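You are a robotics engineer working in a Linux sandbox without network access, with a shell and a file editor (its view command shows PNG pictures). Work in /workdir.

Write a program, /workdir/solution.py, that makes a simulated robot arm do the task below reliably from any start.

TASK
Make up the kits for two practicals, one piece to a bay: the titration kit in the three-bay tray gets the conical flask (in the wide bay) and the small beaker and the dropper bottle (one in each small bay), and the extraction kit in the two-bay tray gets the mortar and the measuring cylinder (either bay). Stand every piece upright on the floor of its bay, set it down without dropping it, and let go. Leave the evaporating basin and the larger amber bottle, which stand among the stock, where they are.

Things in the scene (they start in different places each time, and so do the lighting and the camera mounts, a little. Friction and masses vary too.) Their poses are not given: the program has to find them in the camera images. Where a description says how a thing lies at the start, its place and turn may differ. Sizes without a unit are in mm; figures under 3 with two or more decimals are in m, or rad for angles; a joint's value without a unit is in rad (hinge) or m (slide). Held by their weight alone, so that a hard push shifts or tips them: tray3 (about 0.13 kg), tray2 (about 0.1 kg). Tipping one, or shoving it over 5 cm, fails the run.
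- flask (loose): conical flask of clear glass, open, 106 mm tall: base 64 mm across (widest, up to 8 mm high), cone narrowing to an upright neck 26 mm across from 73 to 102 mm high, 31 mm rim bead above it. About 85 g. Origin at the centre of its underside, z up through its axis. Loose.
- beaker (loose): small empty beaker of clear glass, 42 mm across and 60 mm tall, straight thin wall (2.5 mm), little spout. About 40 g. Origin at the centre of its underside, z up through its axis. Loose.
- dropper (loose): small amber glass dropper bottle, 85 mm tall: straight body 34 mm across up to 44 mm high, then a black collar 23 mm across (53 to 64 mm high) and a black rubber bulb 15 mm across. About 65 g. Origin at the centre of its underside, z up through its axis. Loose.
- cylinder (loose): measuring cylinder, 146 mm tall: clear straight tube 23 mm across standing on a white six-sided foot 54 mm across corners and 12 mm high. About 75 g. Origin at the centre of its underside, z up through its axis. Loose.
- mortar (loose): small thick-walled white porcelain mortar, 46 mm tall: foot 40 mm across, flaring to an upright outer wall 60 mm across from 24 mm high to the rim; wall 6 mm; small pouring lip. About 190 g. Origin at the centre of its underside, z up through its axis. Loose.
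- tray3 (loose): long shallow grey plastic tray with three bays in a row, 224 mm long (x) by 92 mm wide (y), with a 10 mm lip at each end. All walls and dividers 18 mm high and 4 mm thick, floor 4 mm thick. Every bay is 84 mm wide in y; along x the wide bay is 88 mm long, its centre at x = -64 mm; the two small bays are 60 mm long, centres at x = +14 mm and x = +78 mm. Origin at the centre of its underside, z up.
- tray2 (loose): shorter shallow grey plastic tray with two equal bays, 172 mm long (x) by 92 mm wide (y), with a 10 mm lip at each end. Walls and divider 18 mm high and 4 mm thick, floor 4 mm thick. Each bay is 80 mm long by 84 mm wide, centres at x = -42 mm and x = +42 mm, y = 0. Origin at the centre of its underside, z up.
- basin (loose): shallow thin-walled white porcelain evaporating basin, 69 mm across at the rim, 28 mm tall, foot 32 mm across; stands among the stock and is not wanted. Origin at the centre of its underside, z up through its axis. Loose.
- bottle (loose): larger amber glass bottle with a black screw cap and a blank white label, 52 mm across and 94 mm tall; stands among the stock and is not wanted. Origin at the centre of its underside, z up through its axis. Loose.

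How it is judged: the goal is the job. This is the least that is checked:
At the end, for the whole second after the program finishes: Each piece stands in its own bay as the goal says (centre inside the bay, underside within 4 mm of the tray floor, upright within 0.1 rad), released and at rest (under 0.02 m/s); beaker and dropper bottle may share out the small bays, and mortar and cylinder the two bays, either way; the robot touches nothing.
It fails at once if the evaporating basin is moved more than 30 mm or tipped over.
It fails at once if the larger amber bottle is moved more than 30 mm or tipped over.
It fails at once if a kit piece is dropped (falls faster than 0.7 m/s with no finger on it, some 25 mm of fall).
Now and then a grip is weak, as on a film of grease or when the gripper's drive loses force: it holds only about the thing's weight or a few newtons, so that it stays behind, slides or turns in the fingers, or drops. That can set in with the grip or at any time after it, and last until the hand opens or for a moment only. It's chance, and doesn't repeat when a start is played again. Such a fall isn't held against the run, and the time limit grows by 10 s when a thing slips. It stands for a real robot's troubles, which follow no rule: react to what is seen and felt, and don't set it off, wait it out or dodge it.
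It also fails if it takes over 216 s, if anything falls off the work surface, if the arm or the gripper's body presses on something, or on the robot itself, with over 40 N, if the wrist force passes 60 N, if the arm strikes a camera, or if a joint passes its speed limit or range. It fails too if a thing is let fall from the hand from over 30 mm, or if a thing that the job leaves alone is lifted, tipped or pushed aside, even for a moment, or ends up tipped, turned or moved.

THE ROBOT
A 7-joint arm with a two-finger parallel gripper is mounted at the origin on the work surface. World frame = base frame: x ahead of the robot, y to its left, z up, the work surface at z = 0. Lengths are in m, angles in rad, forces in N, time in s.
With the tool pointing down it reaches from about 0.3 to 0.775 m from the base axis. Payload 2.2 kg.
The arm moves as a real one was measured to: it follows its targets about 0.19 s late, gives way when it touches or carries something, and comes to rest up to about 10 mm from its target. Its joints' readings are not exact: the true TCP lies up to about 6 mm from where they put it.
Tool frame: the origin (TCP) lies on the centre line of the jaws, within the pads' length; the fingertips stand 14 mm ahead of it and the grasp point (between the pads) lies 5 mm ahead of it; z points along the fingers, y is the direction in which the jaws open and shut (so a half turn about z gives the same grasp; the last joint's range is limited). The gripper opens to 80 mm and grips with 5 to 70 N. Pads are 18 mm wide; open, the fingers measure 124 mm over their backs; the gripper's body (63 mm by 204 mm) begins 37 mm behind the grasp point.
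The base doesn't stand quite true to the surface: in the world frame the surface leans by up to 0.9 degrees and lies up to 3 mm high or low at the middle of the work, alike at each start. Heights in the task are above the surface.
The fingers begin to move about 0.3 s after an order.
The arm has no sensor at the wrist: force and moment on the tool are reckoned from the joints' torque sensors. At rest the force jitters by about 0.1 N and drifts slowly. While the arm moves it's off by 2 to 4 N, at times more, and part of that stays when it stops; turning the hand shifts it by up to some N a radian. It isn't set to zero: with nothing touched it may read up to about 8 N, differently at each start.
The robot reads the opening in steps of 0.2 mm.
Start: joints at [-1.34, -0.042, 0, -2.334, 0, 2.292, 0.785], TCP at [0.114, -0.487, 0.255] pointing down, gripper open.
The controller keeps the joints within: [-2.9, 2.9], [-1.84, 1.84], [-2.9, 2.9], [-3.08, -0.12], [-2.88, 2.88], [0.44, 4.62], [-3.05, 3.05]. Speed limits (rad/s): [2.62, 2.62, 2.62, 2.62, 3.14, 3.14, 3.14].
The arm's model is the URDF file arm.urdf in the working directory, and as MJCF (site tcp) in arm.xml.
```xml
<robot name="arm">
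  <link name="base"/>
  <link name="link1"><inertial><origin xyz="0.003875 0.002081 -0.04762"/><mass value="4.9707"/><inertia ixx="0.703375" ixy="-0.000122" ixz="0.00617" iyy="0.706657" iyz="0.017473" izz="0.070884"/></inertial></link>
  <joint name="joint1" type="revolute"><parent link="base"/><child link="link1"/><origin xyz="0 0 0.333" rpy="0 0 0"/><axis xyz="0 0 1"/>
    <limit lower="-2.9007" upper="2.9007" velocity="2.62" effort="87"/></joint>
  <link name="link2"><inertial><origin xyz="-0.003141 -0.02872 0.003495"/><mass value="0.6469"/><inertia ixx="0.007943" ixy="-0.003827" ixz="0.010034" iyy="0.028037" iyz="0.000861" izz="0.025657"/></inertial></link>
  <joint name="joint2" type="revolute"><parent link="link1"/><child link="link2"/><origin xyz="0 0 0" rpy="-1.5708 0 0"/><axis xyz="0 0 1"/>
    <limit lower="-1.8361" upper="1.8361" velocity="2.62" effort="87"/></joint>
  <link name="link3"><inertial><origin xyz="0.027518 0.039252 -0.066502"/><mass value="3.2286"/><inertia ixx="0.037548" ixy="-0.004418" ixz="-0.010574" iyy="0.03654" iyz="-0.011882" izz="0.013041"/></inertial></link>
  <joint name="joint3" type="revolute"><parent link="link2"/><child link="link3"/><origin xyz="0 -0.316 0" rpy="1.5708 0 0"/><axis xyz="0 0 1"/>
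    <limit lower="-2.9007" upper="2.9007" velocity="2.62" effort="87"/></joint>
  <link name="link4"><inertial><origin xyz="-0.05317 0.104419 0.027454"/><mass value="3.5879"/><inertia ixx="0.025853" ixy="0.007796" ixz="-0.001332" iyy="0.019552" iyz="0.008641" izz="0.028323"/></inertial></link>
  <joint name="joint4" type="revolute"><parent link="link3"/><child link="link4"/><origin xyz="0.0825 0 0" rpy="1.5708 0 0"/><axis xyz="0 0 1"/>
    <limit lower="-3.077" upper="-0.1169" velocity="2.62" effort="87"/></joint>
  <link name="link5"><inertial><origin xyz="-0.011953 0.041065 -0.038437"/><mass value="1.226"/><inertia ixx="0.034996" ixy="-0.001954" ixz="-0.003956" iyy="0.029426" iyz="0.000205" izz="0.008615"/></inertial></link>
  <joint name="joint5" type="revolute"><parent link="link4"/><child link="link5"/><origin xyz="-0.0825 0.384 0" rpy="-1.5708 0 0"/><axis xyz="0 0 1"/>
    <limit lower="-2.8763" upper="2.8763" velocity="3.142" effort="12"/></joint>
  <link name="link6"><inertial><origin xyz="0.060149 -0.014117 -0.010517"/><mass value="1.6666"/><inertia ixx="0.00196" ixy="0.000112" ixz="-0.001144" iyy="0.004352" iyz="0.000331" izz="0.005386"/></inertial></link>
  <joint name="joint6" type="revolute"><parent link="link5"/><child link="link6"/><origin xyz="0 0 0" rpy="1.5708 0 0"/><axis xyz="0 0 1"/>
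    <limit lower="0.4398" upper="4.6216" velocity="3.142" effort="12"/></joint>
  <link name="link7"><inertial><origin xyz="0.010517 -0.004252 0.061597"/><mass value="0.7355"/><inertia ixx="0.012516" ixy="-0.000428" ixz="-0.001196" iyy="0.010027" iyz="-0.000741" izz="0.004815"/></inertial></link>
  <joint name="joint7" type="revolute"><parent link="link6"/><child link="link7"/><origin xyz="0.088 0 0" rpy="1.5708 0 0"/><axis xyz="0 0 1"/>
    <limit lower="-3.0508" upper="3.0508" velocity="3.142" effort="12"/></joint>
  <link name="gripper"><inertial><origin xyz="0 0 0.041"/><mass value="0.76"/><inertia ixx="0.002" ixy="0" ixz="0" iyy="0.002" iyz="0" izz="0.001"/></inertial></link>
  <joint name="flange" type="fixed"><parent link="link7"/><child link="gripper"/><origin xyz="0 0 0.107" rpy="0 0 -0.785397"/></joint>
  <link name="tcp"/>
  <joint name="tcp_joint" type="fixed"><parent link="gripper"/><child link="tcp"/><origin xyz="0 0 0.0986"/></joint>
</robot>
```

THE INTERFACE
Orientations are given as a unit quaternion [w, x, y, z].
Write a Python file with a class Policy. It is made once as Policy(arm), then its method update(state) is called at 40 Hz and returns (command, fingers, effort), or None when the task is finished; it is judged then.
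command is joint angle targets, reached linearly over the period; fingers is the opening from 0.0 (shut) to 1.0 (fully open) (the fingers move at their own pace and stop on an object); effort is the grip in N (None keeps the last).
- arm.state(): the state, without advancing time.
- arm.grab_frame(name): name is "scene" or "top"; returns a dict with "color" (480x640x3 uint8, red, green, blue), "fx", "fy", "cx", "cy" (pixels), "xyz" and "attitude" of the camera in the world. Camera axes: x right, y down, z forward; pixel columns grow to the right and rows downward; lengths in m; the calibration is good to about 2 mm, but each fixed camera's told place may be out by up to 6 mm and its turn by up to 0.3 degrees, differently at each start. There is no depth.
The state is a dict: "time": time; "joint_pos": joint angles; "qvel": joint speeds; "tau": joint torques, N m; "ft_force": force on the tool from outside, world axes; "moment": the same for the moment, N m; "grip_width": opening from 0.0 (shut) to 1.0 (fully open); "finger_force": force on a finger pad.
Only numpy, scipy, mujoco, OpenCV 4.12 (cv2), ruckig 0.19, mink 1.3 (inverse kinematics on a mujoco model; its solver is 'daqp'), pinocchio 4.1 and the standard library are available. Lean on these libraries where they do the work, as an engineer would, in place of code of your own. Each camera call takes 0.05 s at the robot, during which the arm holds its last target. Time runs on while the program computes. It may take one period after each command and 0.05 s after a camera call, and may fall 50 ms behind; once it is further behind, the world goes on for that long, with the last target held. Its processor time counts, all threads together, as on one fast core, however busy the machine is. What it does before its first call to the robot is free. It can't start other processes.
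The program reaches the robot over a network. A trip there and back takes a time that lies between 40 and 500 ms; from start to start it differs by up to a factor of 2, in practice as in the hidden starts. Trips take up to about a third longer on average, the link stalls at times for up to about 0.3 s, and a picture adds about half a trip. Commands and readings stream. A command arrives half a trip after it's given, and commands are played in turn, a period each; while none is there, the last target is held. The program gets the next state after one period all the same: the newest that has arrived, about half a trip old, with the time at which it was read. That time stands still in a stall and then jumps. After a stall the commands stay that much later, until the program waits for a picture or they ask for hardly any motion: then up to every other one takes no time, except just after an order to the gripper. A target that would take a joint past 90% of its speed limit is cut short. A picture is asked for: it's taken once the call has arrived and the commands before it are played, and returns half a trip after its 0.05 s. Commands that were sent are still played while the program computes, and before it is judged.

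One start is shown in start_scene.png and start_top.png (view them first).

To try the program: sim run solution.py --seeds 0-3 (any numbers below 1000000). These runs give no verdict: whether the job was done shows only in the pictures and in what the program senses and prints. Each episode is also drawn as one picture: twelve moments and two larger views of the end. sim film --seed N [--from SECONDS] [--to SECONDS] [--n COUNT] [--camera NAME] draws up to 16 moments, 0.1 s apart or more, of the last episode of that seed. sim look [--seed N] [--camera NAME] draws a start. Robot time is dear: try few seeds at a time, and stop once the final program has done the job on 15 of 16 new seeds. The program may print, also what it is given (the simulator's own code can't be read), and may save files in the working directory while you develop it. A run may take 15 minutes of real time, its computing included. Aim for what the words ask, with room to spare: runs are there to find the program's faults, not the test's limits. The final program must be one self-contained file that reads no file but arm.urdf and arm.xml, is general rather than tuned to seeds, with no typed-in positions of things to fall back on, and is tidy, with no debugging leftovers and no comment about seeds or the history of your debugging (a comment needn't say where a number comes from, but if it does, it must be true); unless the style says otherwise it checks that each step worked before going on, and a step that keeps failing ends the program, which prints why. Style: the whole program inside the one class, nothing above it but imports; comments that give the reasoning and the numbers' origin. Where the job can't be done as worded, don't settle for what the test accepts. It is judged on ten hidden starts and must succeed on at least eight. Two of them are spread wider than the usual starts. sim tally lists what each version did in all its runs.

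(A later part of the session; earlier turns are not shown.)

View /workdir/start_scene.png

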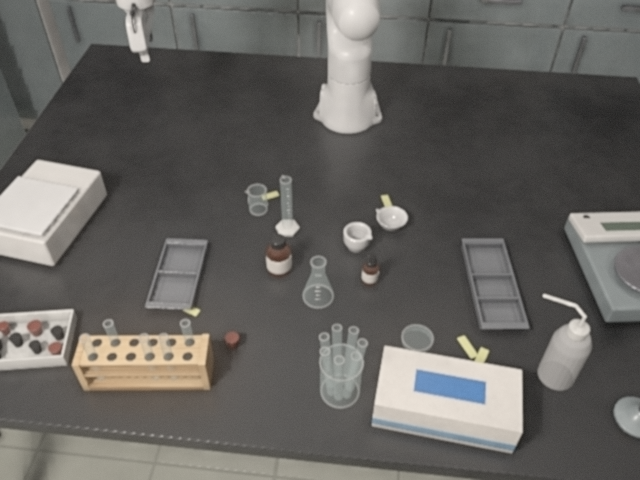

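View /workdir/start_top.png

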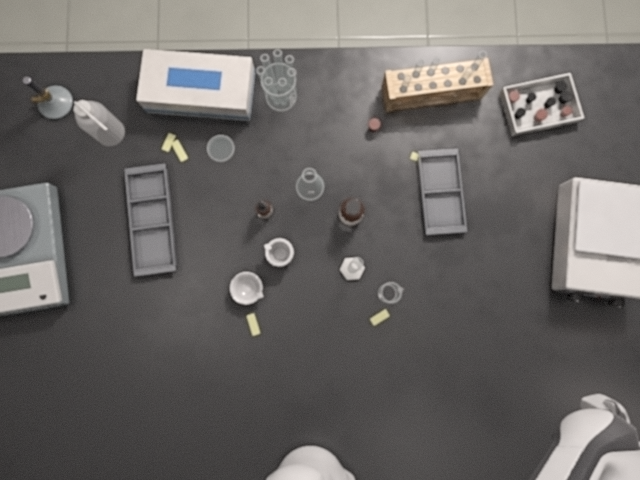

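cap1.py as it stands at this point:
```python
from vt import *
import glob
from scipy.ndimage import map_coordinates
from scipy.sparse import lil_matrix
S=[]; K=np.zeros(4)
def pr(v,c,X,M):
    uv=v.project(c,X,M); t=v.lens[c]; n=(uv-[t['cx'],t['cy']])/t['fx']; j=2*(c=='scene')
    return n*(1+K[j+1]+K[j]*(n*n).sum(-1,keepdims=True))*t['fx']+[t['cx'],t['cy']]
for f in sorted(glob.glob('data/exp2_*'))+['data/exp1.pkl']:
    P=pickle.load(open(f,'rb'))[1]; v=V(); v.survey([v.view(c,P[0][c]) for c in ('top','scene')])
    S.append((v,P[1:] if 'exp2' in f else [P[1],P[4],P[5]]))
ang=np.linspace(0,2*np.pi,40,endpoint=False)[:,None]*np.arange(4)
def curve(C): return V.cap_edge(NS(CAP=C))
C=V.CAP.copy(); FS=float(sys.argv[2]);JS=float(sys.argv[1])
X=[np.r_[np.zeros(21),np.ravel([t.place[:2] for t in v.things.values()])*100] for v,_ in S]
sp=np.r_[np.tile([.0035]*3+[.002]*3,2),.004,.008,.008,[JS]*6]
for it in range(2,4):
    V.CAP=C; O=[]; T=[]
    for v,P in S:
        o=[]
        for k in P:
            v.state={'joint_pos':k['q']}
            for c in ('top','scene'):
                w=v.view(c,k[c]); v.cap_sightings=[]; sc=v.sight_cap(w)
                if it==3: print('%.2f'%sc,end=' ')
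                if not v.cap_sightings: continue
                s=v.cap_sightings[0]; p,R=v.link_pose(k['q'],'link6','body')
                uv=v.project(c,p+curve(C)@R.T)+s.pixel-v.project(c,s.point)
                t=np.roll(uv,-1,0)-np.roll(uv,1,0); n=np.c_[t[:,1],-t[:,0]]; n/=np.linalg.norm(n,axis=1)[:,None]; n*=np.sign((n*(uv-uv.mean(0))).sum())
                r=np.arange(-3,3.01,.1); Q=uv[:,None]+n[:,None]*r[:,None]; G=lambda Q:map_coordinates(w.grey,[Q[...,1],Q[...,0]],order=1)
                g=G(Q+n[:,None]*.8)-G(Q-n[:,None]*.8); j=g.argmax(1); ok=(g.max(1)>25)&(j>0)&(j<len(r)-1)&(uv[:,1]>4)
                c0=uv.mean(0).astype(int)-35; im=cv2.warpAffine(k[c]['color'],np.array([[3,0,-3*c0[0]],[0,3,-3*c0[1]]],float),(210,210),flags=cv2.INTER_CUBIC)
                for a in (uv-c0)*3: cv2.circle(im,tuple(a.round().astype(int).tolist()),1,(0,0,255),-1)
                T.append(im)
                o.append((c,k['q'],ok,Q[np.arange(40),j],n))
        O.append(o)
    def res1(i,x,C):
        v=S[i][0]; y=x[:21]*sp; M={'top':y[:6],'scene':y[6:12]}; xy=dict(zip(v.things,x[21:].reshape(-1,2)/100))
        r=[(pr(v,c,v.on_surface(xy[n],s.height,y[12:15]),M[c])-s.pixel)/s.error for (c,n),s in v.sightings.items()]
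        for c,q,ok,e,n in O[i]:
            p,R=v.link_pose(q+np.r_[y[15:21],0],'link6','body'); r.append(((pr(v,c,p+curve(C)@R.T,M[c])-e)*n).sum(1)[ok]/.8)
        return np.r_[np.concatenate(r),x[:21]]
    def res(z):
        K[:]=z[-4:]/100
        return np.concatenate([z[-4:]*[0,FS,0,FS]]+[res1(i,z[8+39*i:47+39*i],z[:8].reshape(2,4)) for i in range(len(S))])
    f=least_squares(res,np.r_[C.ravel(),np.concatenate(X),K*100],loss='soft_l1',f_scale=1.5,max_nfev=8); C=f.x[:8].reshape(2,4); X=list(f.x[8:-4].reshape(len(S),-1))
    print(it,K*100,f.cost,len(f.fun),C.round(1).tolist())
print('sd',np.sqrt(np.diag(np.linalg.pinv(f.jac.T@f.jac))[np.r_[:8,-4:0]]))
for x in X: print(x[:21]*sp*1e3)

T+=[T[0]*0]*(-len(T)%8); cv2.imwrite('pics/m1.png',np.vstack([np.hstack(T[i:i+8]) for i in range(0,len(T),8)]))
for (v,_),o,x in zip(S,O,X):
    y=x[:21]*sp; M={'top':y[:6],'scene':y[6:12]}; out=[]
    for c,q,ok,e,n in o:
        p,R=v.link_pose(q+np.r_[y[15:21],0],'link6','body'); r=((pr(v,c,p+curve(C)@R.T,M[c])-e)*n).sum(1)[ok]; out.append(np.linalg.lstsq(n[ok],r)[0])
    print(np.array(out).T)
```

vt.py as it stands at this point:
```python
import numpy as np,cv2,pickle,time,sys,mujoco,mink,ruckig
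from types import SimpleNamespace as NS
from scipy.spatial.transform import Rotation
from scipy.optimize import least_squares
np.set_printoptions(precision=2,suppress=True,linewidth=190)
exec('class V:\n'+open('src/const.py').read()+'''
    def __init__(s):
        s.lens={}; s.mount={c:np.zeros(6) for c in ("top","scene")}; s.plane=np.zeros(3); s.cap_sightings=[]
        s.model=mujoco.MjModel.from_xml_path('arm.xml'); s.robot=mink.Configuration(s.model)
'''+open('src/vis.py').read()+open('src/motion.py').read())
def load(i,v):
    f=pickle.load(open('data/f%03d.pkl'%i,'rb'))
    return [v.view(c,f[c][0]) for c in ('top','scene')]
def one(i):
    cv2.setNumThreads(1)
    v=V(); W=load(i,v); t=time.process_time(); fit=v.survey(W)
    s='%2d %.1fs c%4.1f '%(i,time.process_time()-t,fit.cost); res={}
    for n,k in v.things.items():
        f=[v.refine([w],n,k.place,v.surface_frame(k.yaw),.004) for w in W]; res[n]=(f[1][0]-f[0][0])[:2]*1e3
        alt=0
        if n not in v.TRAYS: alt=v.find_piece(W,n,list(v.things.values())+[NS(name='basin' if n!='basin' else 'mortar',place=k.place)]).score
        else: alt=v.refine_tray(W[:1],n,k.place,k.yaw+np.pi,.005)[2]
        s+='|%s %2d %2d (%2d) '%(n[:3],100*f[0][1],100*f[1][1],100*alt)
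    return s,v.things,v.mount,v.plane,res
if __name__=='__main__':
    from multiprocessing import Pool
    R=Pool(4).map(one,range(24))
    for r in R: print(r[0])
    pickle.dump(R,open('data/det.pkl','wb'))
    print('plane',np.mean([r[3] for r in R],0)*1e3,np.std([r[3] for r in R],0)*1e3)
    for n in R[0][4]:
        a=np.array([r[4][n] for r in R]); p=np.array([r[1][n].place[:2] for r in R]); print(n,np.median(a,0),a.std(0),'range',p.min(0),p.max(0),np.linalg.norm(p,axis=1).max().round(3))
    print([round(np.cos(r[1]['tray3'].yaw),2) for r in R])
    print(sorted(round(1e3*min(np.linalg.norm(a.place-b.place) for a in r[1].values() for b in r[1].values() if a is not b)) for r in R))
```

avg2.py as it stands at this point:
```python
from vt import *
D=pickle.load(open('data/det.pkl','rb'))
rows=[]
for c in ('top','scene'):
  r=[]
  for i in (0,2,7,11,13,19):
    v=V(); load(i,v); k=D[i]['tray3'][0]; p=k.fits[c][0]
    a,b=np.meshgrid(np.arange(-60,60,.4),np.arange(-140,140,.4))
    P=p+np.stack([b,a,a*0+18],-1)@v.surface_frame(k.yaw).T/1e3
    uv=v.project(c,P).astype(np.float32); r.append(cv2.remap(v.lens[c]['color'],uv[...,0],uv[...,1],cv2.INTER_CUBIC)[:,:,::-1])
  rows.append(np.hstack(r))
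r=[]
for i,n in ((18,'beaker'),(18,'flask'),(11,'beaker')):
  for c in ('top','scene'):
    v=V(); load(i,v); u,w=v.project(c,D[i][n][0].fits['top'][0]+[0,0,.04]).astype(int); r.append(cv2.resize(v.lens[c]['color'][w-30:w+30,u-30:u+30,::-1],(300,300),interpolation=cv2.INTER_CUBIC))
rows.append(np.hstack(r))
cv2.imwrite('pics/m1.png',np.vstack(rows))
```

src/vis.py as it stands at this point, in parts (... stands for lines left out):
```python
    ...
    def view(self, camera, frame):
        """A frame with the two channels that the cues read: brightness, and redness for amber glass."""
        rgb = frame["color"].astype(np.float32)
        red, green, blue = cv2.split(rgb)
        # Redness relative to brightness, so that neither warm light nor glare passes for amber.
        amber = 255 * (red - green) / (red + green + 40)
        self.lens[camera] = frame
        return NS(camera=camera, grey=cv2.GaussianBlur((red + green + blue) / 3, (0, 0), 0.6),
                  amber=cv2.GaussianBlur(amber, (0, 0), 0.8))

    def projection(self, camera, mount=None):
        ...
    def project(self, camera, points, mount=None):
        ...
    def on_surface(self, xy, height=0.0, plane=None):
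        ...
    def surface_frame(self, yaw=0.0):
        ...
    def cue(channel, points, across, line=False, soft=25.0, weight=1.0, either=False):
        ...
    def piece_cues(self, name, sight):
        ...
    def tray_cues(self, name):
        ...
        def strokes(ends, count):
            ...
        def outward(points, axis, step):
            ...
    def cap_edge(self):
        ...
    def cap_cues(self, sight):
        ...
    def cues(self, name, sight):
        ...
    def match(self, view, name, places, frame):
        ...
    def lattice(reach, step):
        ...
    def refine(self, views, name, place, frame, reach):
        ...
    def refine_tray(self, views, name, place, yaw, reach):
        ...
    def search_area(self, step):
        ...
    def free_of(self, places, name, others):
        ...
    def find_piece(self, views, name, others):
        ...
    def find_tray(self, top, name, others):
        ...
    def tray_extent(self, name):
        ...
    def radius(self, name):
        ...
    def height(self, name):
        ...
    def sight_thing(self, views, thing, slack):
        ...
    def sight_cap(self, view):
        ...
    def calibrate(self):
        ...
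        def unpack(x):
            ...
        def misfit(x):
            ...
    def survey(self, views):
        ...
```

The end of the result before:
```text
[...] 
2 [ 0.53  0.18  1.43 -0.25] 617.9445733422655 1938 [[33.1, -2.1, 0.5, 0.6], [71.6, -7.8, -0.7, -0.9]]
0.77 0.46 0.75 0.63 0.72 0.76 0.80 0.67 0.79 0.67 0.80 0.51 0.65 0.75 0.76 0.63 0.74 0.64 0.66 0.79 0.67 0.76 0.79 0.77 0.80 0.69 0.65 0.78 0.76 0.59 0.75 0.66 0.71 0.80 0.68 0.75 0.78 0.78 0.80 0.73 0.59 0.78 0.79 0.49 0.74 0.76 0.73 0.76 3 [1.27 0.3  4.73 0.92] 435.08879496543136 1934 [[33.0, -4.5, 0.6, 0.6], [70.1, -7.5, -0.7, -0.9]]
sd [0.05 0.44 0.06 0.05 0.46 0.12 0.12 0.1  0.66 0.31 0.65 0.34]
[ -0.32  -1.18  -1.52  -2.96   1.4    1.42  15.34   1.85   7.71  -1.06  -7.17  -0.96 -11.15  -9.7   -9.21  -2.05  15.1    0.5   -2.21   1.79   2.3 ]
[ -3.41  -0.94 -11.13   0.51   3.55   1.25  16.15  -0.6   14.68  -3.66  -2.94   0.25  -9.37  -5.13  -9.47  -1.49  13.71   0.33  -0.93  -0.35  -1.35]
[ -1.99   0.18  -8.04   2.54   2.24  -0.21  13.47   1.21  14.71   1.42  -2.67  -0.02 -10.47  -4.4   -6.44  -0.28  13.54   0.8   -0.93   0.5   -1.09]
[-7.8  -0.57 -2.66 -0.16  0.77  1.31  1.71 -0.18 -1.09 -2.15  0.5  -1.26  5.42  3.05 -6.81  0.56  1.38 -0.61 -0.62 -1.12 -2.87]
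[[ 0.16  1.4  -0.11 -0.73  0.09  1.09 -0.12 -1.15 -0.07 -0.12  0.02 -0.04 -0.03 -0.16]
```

```bash
cd /workdir; sed -i "s/max_nfev=8/max_nfev=40,x_scale='jac'/; s/loss='soft_l1',f_scale=1.5,//; s/range(2,4)/range(3,4)/" cap1.py
export OMP_NUM_THREADS=1; python cap1.py 0.003 100 > o1 & python cap1.py 0.0001 100 >o2 & python cap1.py 0.003 1 >o3; wait; cut -c 1-400 o1; echo; cat o2; echo; cat o3
python - <<'E'
import pickle,numpy as np,cv2
from scipy.ndimage import map_coordinates
# straightness of the table's far edge in the top view and near edge in the scene view
for i in (0,2,5):
  f=pickle.load(open('/workdir/data/f%03d.pkl'%i,'rb'))
  g=cv2.GaussianBlur(np.mean([x['color'] for x in f['top']],0).mean(2),(0,0),1.2); d=-np.gradient(g,axis=0)[15:85]
  j=np.clip(d.argmax(0),1,68); x=np.arange(640); y=j+.5*(d[j-1,x]-d[j+1,x])/(d[j-1,x]-2*d[j,x]+d[j+1,x]); ok=np.ones(640,bool)
  for th in (10,4,2,1,.5,.4): p=np.polyfit((x[ok]-320)/320,y[ok],2); ok=abs(np.polyval(p,(x-320)/320)-y)<th
  print(p,ok.sum())
E
```

```text
0.77 0.48 0.75 0.64 0.72 0.76 0.80 0.68 0.79 0.68 0.80 0.52 0.65 0.75 0.76 0.64 0.74 0.65 0.66 0.79 0.67 0.75 0.79 0.77 0.80 0.70 0.64 0.78 0.76 0.60 0.74 0.66 0.71 0.80 0.68 0.75 0.78 0.78 0.79 0.74 0.58 0.78 0.79 0.49 0.74 0.76 0.73 0.76 3 [1.55 0.   5.17 0.  ] 533.8302745572618 1938 [[33.0, -3.5, 0.6, 0.6], [70.8, -7.5, -0.7, -0.8]]
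sd [0.04 0.37 0.06 0.05 0.4  0.1  0.1  0.09 0.56 0.01 0.45 0.01]
[ 0.19 -1.41 -0.61 -2.54  1.16  1.57 10.56  1.52  2.65 -0.82 -6.15 -0.7  -8.71 -9.81 -8.97 -2.48 12.46  1.32 -2.51  2.08  2.79]
[ -2.82  -1.09 -10.9    0.81   3.6    1.6   10.83  -1.45   9.62  -3.16  -2.98   0.26  -8.51  -3.72  -8.67  -1.56  11.64   0.77  -2.38  -0.36  -1.75]
[-1.18 -0.09 -7.93  2.92  2.51 -0.02  8.47  0.59  9.98  1.73 -2.89  0.05 -9.73 -5.16 -4.25 -0.18 11.56  0.83 -2.2   0.69 -1.67]
[-6.47 -0.78 -2.14 -0.33  1.1   1.38 -0.57 -0.86 -3.99 -1.91 -0.39 -1.    4.51  2.65 -6.56  0.32  1.55 -0.87  0.3  -1.03 -3.17]
[[ 0.12  1.43 -0.04 -0.96  0.07  1.17 -0.09 -1.15 -0.07 -0.17 -0.04 -0.07  0.   -0.19]
 [-0.19 -0.27  0.28 -0.38  0.14  0.21  0.01 -0.5  -0.15  0.06  0.03  0.56 -0.06  0.1 ]]
[[ 0.23  1.09 -0.23 -0.96  0.22  1.   -0.09 -0.92 -0.08  0.03 -0.01  0.1   0.05 -0.18]
 [-0.08 -0.39  0.12 -0.39  0.2   0.24 -0.06 -0.56 -0.05  0.23  0.08  0.45 -0.13  0.09]]
[[ 0.11  1.55 -0.11 -1.04  0.16  1.13 -0.15 -1.08 -0.08 -0.07  0.06  0.02  0.06 -0.26]
 [-0.1  -0.22  0.29 -0.29  0.15  0.24  0.03 -0.57 -0.17  0.25  0.03  0.28 -0.22  0.09]]
[[-0.05  0.2   0.02  0.    0.01 -0.05]
 [-0.06 -0.27  0.1   0.01 -0.01  0.08]]

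0.77 0.48 0.75 0.64 0.72 0.76 0.80 0.68 0.79 0.68 0.80 0.52 0.65 0.75 0.76 0.64 0.74 0.65 0.66 0.79 0.67 0.75 0.79 0.77 0.80 0.70 0.64 0.78 0.76 0.60 0.74 0.66 0.71 0.80 0.68 0.75 0.78 0.78 0.79 0.74 0.58 0.78 0.79 0.49 0.74 0.76 0.73 0.76 3 [-0.25 -0.    4.28  0.  ] 663.8816549581926 1938 [[33.1, -2.0, 0.4, 0.7], [70.0, -7.7, -0.7, -0.9]]
sd [0.04 0.28 0.05 0.05 0.37 0.08 0.1  0.09 0.54 0.01 0.44 0.01]
[ -1.15  -0.71   3.94  -2.75  -1.88   3.32   5.75   3.89  15.95  -0.43 -13.69   1.11  -3.47  -5.32  -8.71  -0.02   0.07  -0.    -0.03   0.     0.  ]
[ -4.27  -0.54  -6.7    0.34   0.71   2.41   5.52   0.12  22.34  -3.17 -10.38   1.54  -3.31   0.29  -8.78  -0.01   0.06  -0.    -0.03  -0.    -0.  ]
[ -2.69  -0.1   -3.86   2.74  -0.38  -0.39   3.18   0.48  22.64   1.75 -10.41   0.26  -4.81  -1.38  -4.78  -0.     0.06   0.01  -0.03  -0.    -0.  ]
[-5.42 -1.06 -2.43  0.02  1.3   1.87  0.46 -0.47 -3.98 -1.52 -0.7  -0.6   3.73  2.91 -6.32 -0.   -0.   -0.    0.   -0.   -0.  ]
[[ 0.03  1.41  0.11 -1.02 -0.19  1.33  0.12 -1.14 -0.05 -0.19 -0.05 -0.09  0.   -0.2 ]
 [-0.1  -0.27  0.12 -0.88  0.03 -0.27  0.03 -0.38 -0.06  0.38 -0.12  1.05  0.15  0.2 ]]
[[ 0.12  1.08 -0.08 -1.07  0.02  1.15  0.13 -0.92 -0.08 -0.   -0.03  0.08  0.03 -0.18]
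 [ 0.   -0.43 -0.04 -0.87  0.09 -0.2  -0.04 -0.47  0.02  0.5   0.02  0.84  0.01  0.19]]
[[-0.02  1.56  0.02 -1.17 -0.06  1.26  0.02 -1.07 -0.04 -0.11  0.07  0.02  0.07 -0.29]
 [-0.02 -0.28  0.17 -0.78  0.03 -0.17  0.06 -0.49 -0.11  0.49 -0.04  0.65 -0.08  0.18]]
[[ 0.    0.17 -0.    0.02 -0.   -0.04]
 [-0.06 -0.16  0.1  -0.01 -0.    0.06]]

0.77 0.48 0.75 0.64 0.72 0.76 0.80 0.68 0.79 0.68 0.80 0.52 0.65 0.75 0.76 0.64 0.74 0.65 0.66 0.79 0.67 0.75 0.79 0.77 0.80 0.70 0.64 0.78 0.76 0.60 0.74 0.66 0.71 0.80 0.68 0.75 0.78 0.78 0.79 0.74 0.58 0.78 0.79 0.49 0.74 0.76 0.73 0.76 3 [1.29 0.32 4.76 0.42] 531.1715803430013 1938 [[33.0, -3.7, 0.6, 0.6], [70.5, -7.5, -0.7, -0.8]]
sd [0.05 0.38 0.06 0.05 0.42 0.1  0.1  0.09 0.59 0.23 0.49 0.2 ]
[-0.52 -1.4   0.77 -2.58  0.84  1.53 12.73  1.8   4.38 -0.96 -5.72 -0.7  -8.47 -9.95 -8.91 -2.5  12.59  1.31 -2.4   2.16  2.77]
[-3.48 -0.93 -9.52  0.64  3.32  1.53 12.9  -1.1  11.41 -3.4  -2.59  0.22 -8.3  -3.96 -8.74 -1.59 11.75  0.76 -2.25 -0.25 -1.77]
[-1.8  -0.   -6.54  2.8   2.23 -0.05 10.54  0.86 11.77  1.58 -2.49 -0.01 -9.52 -5.1  -4.3  -0.18 11.65  0.83 -2.08  0.75 -1.7 ]
[-6.99 -0.71 -1.32 -0.25  1.17  1.37  0.62 -0.55 -2.81 -2.02 -0.17 -1.09  4.38  2.58 -6.64  0.27  1.61 -0.66 -0.59 -1.13 -3.  ]
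[[ 0.11  1.4  -0.02 -0.97  0.06  1.18 -0.07 -1.12 -0.07 -0.16 -0.04 -0.07 -0.01 -0.19]
 [-0.18 -0.25  0.26 -0.33  0.13  0.25  0.01 -0.48 -0.14  0.03  0.03  0.55 -0.06  0.02]]
[[ 0.22  1.06 -0.21 -0.99  0.2   1.01 -0.07 -0.91 -0.09  0.04 -0.01  0.11  0.05 -0.17]
 [-0.07 -0.36  0.1  -0.33  0.18  0.28 -0.05 -0.54 -0.05  0.2   0.08  0.45 -0.13  0.01]]
[[ 0.1   1.51 -0.1  -1.07  0.14  1.14 -0.14 -1.07 -0.07 -0.06  0.06  0.03  0.06 -0.25]
 [-0.09 -0.2   0.28 -0.24  0.12  0.28  0.04 -0.54 -0.16  0.21  0.02  0.27 -0.22  0.01]]
[[-0.04  0.1   0.02  0.01  0.01 -0.04]
 [-0.06 -0.29  0.1   0.01 -0.01  0.08]]
[ 0.19799155 -0.729575   44.59271712] 556
[-0.08356843  8.93090933 48.63515405] 569
[ 0.11280378 -0.72849569 44.6379994 ] 560
```

```bash
cd /workdir; cat > cap2.py <<'E'
from vt import *
import glob
for f in sorted(glob.glob('data/exp2_*'))+['data/exp1.pkl']:
    P=pickle.load(open(f,'rb'))[1]; v=V(); print(f)
    for k in (P[1:] if 'exp2' in f else [P[1],P[4],P[5],P[6]]):
        v.state={'joint_pos':k['q']}; v.cap_sightings=[]
        for c in ('top','scene'): v.sight_cap(v.view(c,k[c]))
        S=v.cap_sightings
        if len(S)<2: continue
        r=least_squares(lambda d:np.ravel([v.project(s.camera,s.point+d/1e3)-s.pixel for s in S]),np.zeros(3))
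        print(S[0].point,'tri',r.x,'gap',r.fun[[0,2]],'raw',np.ravel([s.pixel-v.project(s.camera,s.point) for s in S]),S[1].pixel, k['scene']['xyz']-P[0]['scene']['xyz'])
E
python cap2.py
```

```text
data/exp2_33145.pkl
[ 0.42 -0.3   0.47] tri [-1.49  2.89  1.55] gap [2.34 3.23] raw [-3.97  1.47 -1.63 -1.85] [155.96  27.07] [0. 0. 0.]
[ 0.65 -0.25  0.47] tri [-2.79  2.78 -2.24] gap [0.88 0.97] raw [-3.18  2.63  1.52  0.13] [149.03  98.68] [0. 0. 0.]
[0.65 0.25 0.47] tri [-2.61 -3.47  1.04] gap [1.3  1.35] raw [ 0.69  1.37 -3.69 -1.32] [468.38 109.68] [0. 0. 0.]
[0.42 0.3  0.47] tri [-0.16 -1.71  4.6 ] gap [-0.24 -0.31] raw [-0.   -0.29 -0.23 -2.61] [488.29  36.67] [0. 0. 0.]
[0.5  0.   0.47] tri [-2.47  0.53  3.96] gap [0.8  0.99] raw [-1.29  1.15 -0.58 -2.8 ] [315.46  53.53] [0. 0. 0.]
[0.41 0.   0.46] tri [-0.46  1.45  5.81] gap [0.26 0.34] raw [-1.44 -0.14  0.44 -3.08] [320.94  37.03] [0. 0. 0.]
[ 0.58 -0.    0.46] tri [-3.8   0.32  1.6 ] gap [0.68 0.77] raw [-0.97  2.21 -0.37 -2.08] [310.43  86.54] [0. 0. 0.]
data/exp2_34016.pkl
[ 0.42 -0.3   0.47] tri [ 4.66 -0.11 -4.38] gap [-2.29 -3.01] raw [ 0.86 -3.45  2.73  4.26] [174.08  17.96] [0. 0. 0.]
[ 0.65 -0.25  0.47] tri [ 6.97  3.03 -5.12] gap [-4.36 -4.65] raw [ 0.95 -3.95  5.96  6.47] [168.32  90.02] [0. 0. 0.]
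[0.65 0.25 0.47] tri [ 7.63  0.1  -1.95] gap [0.75 0.78] raw [ 0.   -4.45 -0.53  4.12] [488.02 100.54] [0. 0. 0.]
[0.42 0.3  0.47] tri [ 6.45  2.68 -1.56] gap [-0.5  -0.65] raw [-0.59 -4.57  2.41  2.52] [507.35  26.46] [0. 0. 0.]
[0.5  0.   0.47] tri [ 6.52  1.91 -2.39] gap [-1.59 -1.92] raw [ 0.29 -4.28  2.7   3.29] [333.59  44.76] [0. 0. 0.]
[0.41 0.   0.46] tri [ 6.43  1.87 -1.47] gap [-1.41 -1.82] raw [ 0.14 -4.58  2.54  2.54] [337.63  27.49] [0. 0. 0.]
[ 0.58 -0.    0.46] tri [ 5.71  1.95 -3.36] gap [-1.86 -2.07] raw [ 0.55 -3.17  2.95  3.82] [328.64  77.53] [0. 0. 0.]
data/exp2_35424.pkl
[ 0.42 -0.3   0.47] tri [ 3.57 -3.71 -5.79] gap [-0.86 -1.16] raw [ 1.76 -2.34 -0.77  4.17] [173.74  15.79] [0. 0. 0.]
[ 0.65 -0.25  0.47] tri [ 5.35  0.1  -6.24] gap [-2.99 -3.28] raw [ 1.39 -2.37  3.18  6.11] [169.61  88.11] [0. 0. 0.]
[0.65 0.25 0.47] tri [ 5.17 -2.12 -5.44] gap [1.73 1.78] raw [ 1.25 -1.95 -3.58  5.3 ] [489.75 102.12] [0. 0. 0.]
[0.42 0.3  0.47] tri [ 3.02  0.31 -5.88] gap [0.01 0.02] raw [ 1.75 -1.75 -0.34  4.  ] [508.17  28.2 ] [0. 0. 0.]
[0.5  0.   0.47] tri [ 3.83 -0.9  -4.88] gap [-0.7  -0.85] raw [ 1.44 -2.01  0.12  3.76] [335.08  44.19] [0. 0. 0.]
[0.41 0.   0.46] tri [ 3.93 -1.07 -3.75] gap [-0.43 -0.56] raw [ 1.29 -2.58 -0.22  2.99] [338.41  26.98] [0. 0. 0.]
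[ 0.58 -0.    0.46] tri [ 2.83 -0.56 -6.45] gap [-0.66 -0.75] raw [ 1.11 -0.56  0.25  4.43] [330.34  77.49] [0. 0. 0.]
data/exp1.pkl
[ 0.45 -0.15  0.53] tri [5.28 1.46 6.84] gap [0.71 0.99] raw [-0.98 -5.07 -1.06 -2.59] [243.46  -3.16] [0. 0. 0.]
[0.54 0.2  0.5 ] tri [ 4.66 -0.81  7.12] gap [-0.92 -1.13] raw [-0.   -5.05  1.38 -2.76] [449.66  53.72] [0. 0. 0.]
[0.54 0.2  0.5 ] tri [ 4.67 -0.74  7.1 ] gap [-0.98 -1.2 ] raw [ 0.   -5.05  1.51 -2.76] [450.54  53.47] [0. 0. 0.]
[0.33 0.   0.29] tri [ 7.2   1.95 12.5 ] gap [-0.31 -0.39] raw [-1.1  -4.42  1.15 -3.26] [336.4   84.67] [0. 0. 0.]
```

```bash
cd /workdir; sed -i "s/P\[1:\] if 'exp2' in f else \[P\[1\],P\[4\],P\[5\]\]/[P[1]]+P[4:] if 'exp2' in f else [P[4],P[6]]/; s/z\[-4:\]\*\[0,FS,0,FS\]/z[-4:]*FS/; s/range(3,4)/range(2,4)/" cap1.py
export OMP_NUM_THREADS=1; python cap1.py 0.003 100 > o1 & python cap1.py 0.0001 100 >o2 ; wait; cut -c 1-400 o1; echo; cat o2
```

```text
2 [-0. -0. -0. -0.] 191.0625910205337 1463 [[33.2, -0.6, 0.4, 0.6], [72.2, -7.3, -1.2, -1.0]]
0.77 0.47 0.80 0.67 0.79 0.68 0.80 0.52 0.65 0.75 0.77 0.64 0.65 0.75 0.79 0.77 0.80 0.69 0.65 0.78 0.76 0.60 0.68 0.74 0.78 0.78 0.80 0.73 0.58 0.78 0.74 0.76 0.76 0.69 3 [-0. -0. -0. -0.] 192.1012495625841 1462 [[33.2, -0.6, 0.4, 0.6], [72.2, -7.3, -1.2, -0.9]]
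sd [0.05 0.44 0.06 0.06 0.42 0.12 0.13 0.11 0.01 0.01 0.01 0.01]
[ 0.6  -1.28  5.95 -2.39 -0.6   2.88  2.79 -1.4  -4.13  0.63 -2.29 -1.88  1.75 -2.89 -8.91 -0.21  3.3  -0.22 -1.95  1.04  1.96]
[-3.18 -0.66 -5.71  0.39  0.92  1.71  3.02 -2.84  2.88 -3.66 -0.41 -0.28  0.27  0.08 -8.84  0.26  3.86 -0.62 -3.25  0.48 -1.57]
[-1.63  0.57 -2.15  2.56 -0.35  1.22 -0.13 -1.28  1.83  1.75  0.56 -1.1   0.28  1.64 -5.14  1.    3.44  0.76 -2.75  0.67 -1.85]
[-4.9  -2.5  -0.23  0.13  1.16  0.96  2.24 -1.25 -3.89 -0.75 -3.15  0.6  -0.86  5.51 -4.4  -1.3   2.39 -0.9  -3.02  0.32 -0.93]
[[ 0.14  0.21  0.09  0.12 -0.03 -0.15 -0.08  0.03 -0.12 -0.07]
 [-0.04  0.02  0.01  0.03 -0.12 -0.25  0.14  0.33  0.01 -0.12]]
[[ 0.1   0.    0.09  0.02 -0.09  0.06 -0.04  0.19  0.03 -0.07]
 [-0.06 -0.12 -0.   -0.01 -0.06 -0.    0.17  0.21 -0.03 -0.1 ]]
[[-0.04  0.16 -0.06  0.11  0.01  0.01  0.08 -0.04  0.03 -0.13]
 [ 0.    0.08  0.03 -0.06 -0.12 -0.03  0.09  0.07  0.01 -0.05]]
[[-0.01  0.02  0.05  0.01]
 [ 0.01 -0.03  0.01  0.08]]

2 [-0. -0. -0. -0.] 211.58606503653687 1463 [[33.2, -0.2, 0.3, 0.6], [72.2, -7.5, -1.1, -1.0]]
0.77 0.47 0.80 0.67 0.79 0.67 0.80 0.51 0.66 0.75 0.77 0.64 0.66 0.75 0.79 0.77 0.80 0.69 0.65 0.78 0.76 0.59 0.68 0.74 0.78 0.78 0.79 0.73 0.59 0.78 0.74 0.76 0.76 0.69 3 [-0. -0. -0. -0.] 213.26672534297913 1461 [[33.2, -0.2, 0.3, 0.6], [72.3, -7.5, -1.2, -1.0]]
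sd [0.05 0.34 0.06 0.06 0.38 0.1  0.13 0.11 0.01 0.01 0.01 0.01]
[ 1.   -1.01  8.88 -2.51 -0.48  3.45  3.58 -0.55 -1.22  0.42 -2.51 -1.49  3.78 -2.7  -9.15 -0.    0.01 -0.   -0.01  0.    0.  ]
[-3.   -0.59 -2.    0.48  0.84  2.16  3.39 -2.53  7.03 -3.48 -0.92 -0.1   3.35  0.51 -8.94 -0.    0.01 -0.   -0.01  0.   -0.  ]
[-1.52  0.17  1.27  2.37 -0.41 -0.31 -0.02 -2.57  5.5   1.39 -0.06 -1.86  3.    2.   -4.96  0.01  0.01  0.01 -0.01 -0.   -0.  ]
[-5.03 -1.39  1.15 -0.08 -0.45  3.81  2.9   0.59  2.1   0.81 -5.8   2.35  0.6   6.21 -4.5  -0.02  0.02 -0.01 -0.02  0.   -0.  ]
[[ 0.15  0.16  0.04  0.13 -0.06 -0.16 -0.05  0.05 -0.1  -0.04]
 [-0.02 -0.02  0.05  0.02 -0.1  -0.33  0.05  0.56  0.01 -0.22]]
[[ 0.1  -0.03  0.08  0.05 -0.1   0.05 -0.03  0.2   0.03 -0.07]
 [-0.05 -0.18  0.02 -0.06 -0.06 -0.    0.14  0.44 -0.06 -0.23]]
[[-0.03  0.17 -0.07  0.19  0.   -0.01  0.09 -0.03  0.03 -0.18]
 [ 0.06 -0.05  0.03 -0.11 -0.08 -0.04  0.04  0.25 -0.06 -0.15]]
[[-0.07  0.08  0.15 -0.05]
 [ 0.1  -0.2  -0.1   0.29]]
```

```bash
cd /workdir; sed -i 's/CAP = .*/CAP = np.array([[33.2, -0.6, 0.4, 0.6], [72.2, -7.3, -1.2, -0.9]])/' src/const.py
cat > src/plan.py <<'E'
    # ------------------------------------------------------------------ obstacles
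    # An obstacle is an upright disc, (x, y, radius, top); a thing is a stack or a row of them.

    def discs(self, thing):
        if thing.name in self.TRAYS:
            bays = self.TRAYS[thing.name]
            length = self.tray_extent(thing.name)[0]
            across = [x + size / 2 + 0.002 for x, size in bays] + [length, -length, 0.012 - length]
            walls = [(x, y) for x in np.linspace(-length, length, 21) for y in (-0.044, 0.044)]
            walls += [(x, y) for x in across for y in np.linspace(-0.033, 0.033, 7)]
            xy = thing.place[:2] + walls @ self.surface_frame(thing.yaw)[:2, :2].T
            return np.c_[xy, np.tile([0.003, self.WALL], (len(xy), 1))]
        rise = thing.place[2] - self.on_surface(thing.place)[2]
        z, r = np.array(self.SHAPES[thing.name], float).T / 1000
        tops = np.union1d(z[1:], np.arange(0.01, z[-1], 0.015))
        radii = np.interp(tops, z, r) + self.LIPS.get(thing.name, 0.0)
        return np.c_[np.tile(thing.place[:2], (len(tops), 1)), radii, tops + rise]

    def map_clutter(self, views):
        """Heights of whatever else stands around: columns that neither camera sees through to the bench."""
        cells = self.MIDDLE + self.lattice(0.7, 0.008)
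        cells = cells[(cells[:, 0] > 0.2) & (np.linalg.norm(cells, axis=1) < 0.92)]
        heights = np.arange(0.005, 0.2, 0.01)
        voxels = self.on_surface(cells)[:, None] + np.outer(heights, [0, 0, 1])
        filled = np.ones(voxels.shape[:2], bool)
        for view in views:
            # The bench is the largest region without edges; all that edges fence off from it is a thing.
            edges = cv2.Canny(view.color, 30, 70, L2gradient=True)
            edges = cv2.morphologyEx(edges, cv2.MORPH_CLOSE, np.ones((5, 5)))
            _, regions, stats, _ = cv2.connectedComponentsWithStats(np.uint8(edges == 0), connectivity=4)
            mask = np.uint8(regions != 1 + stats[1:, cv2.CC_STAT_AREA].argmax())
            for thing in self.things.values():
                x, y, radius, top = self.discs(thing).T[..., None]
                angle = np.linspace(0, 2 * np.pi, 12, endpoint=False)
                ring = np.stack([x + (radius + 0.006) * np.cos(angle), y + (radius + 0.006) * np.sin(angle)], -1)
                hull = np.concatenate([self.on_surface(ring, top), self.on_surface(ring)]).reshape(-1, 3)
                cv2.fillConvexPoly(mask, cv2.convexHull(np.int32(self.project(view.camera, hull).round())), 0)
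            mask = cv2.morphologyEx(mask, cv2.MORPH_OPEN, np.ones((4, 4)))
            pixels = self.project(view.camera, voxels).astype(np.float32)
            filled &= cv2.remap(mask, pixels, None, cv2.INTER_NEAREST, borderMode=cv2.BORDER_REPLICATE) > 0
            self.masks[view.camera] = mask
        tops = np.cumprod(filled, axis=1).sum(axis=1) * 0.01
        return np.c_[cells, np.full(len(cells), 0.004), tops][tops > 0.015]
E
sed -i 's/return NS(camera=camera, grey/return NS(camera=camera, color=cv2.GaussianBlur(frame["color"], (0, 0), 0.8), grey/' src/vis.py
echo '    LIPS = {"mortar": 0.007, "basin": 0.007, "beaker": 0.004}' >> src/const.py
sed -i "s/+open('src\/motion.py').read())/+open('src\/motion.py').read()+open('src\/plan.py').read())/; s/s.cap_sightings=\[\]/s.cap_sightings=[]; s.masks={}/" vt.py
cat > cl.py <<'E'
from vt import *
R=pickle.load(open('data/det.pkl','rb')); T=[]
for i in (0,3,5,6,7,11,12,13,15,19,21,22):
    v=V(); W=load(i,v); _,v.things,v.mount,v.plane,_=R[i]; t=time.time(); C=v.map_clutter(W); print(i,len(C),round(time.time()-t,2))
    im=W[0].color[:,:,::-1].copy()
    for (x,y,r,h),uv in zip(C,v.project('top',v.on_surface(C))):
        cv2.circle(im,tuple(uv.astype(int).tolist()),1,cv2.applyColorMap(np.uint8([[h/.2*255]]),cv2.COLORMAP_JET)[0,0].tolist(),-1)
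    T.append(im[50:400])
cv2.imwrite('pics/m1.png',np.vstack([np.hstack(T[i:i+3]) for i in range(0,12,3)]))
E
python cl.py
```

View /workdir/pics/m1.png

```text
0 1871 0.07
3 1808 0.05
5 1971 0.04
6 1687 0.05
7 1642 0.04
11 1541 0.04
12 1972 0.04
13 1739 0.05
15 1823 0.04
19 1933 0.06
21 1766 0.06
22 1924 0.05
```

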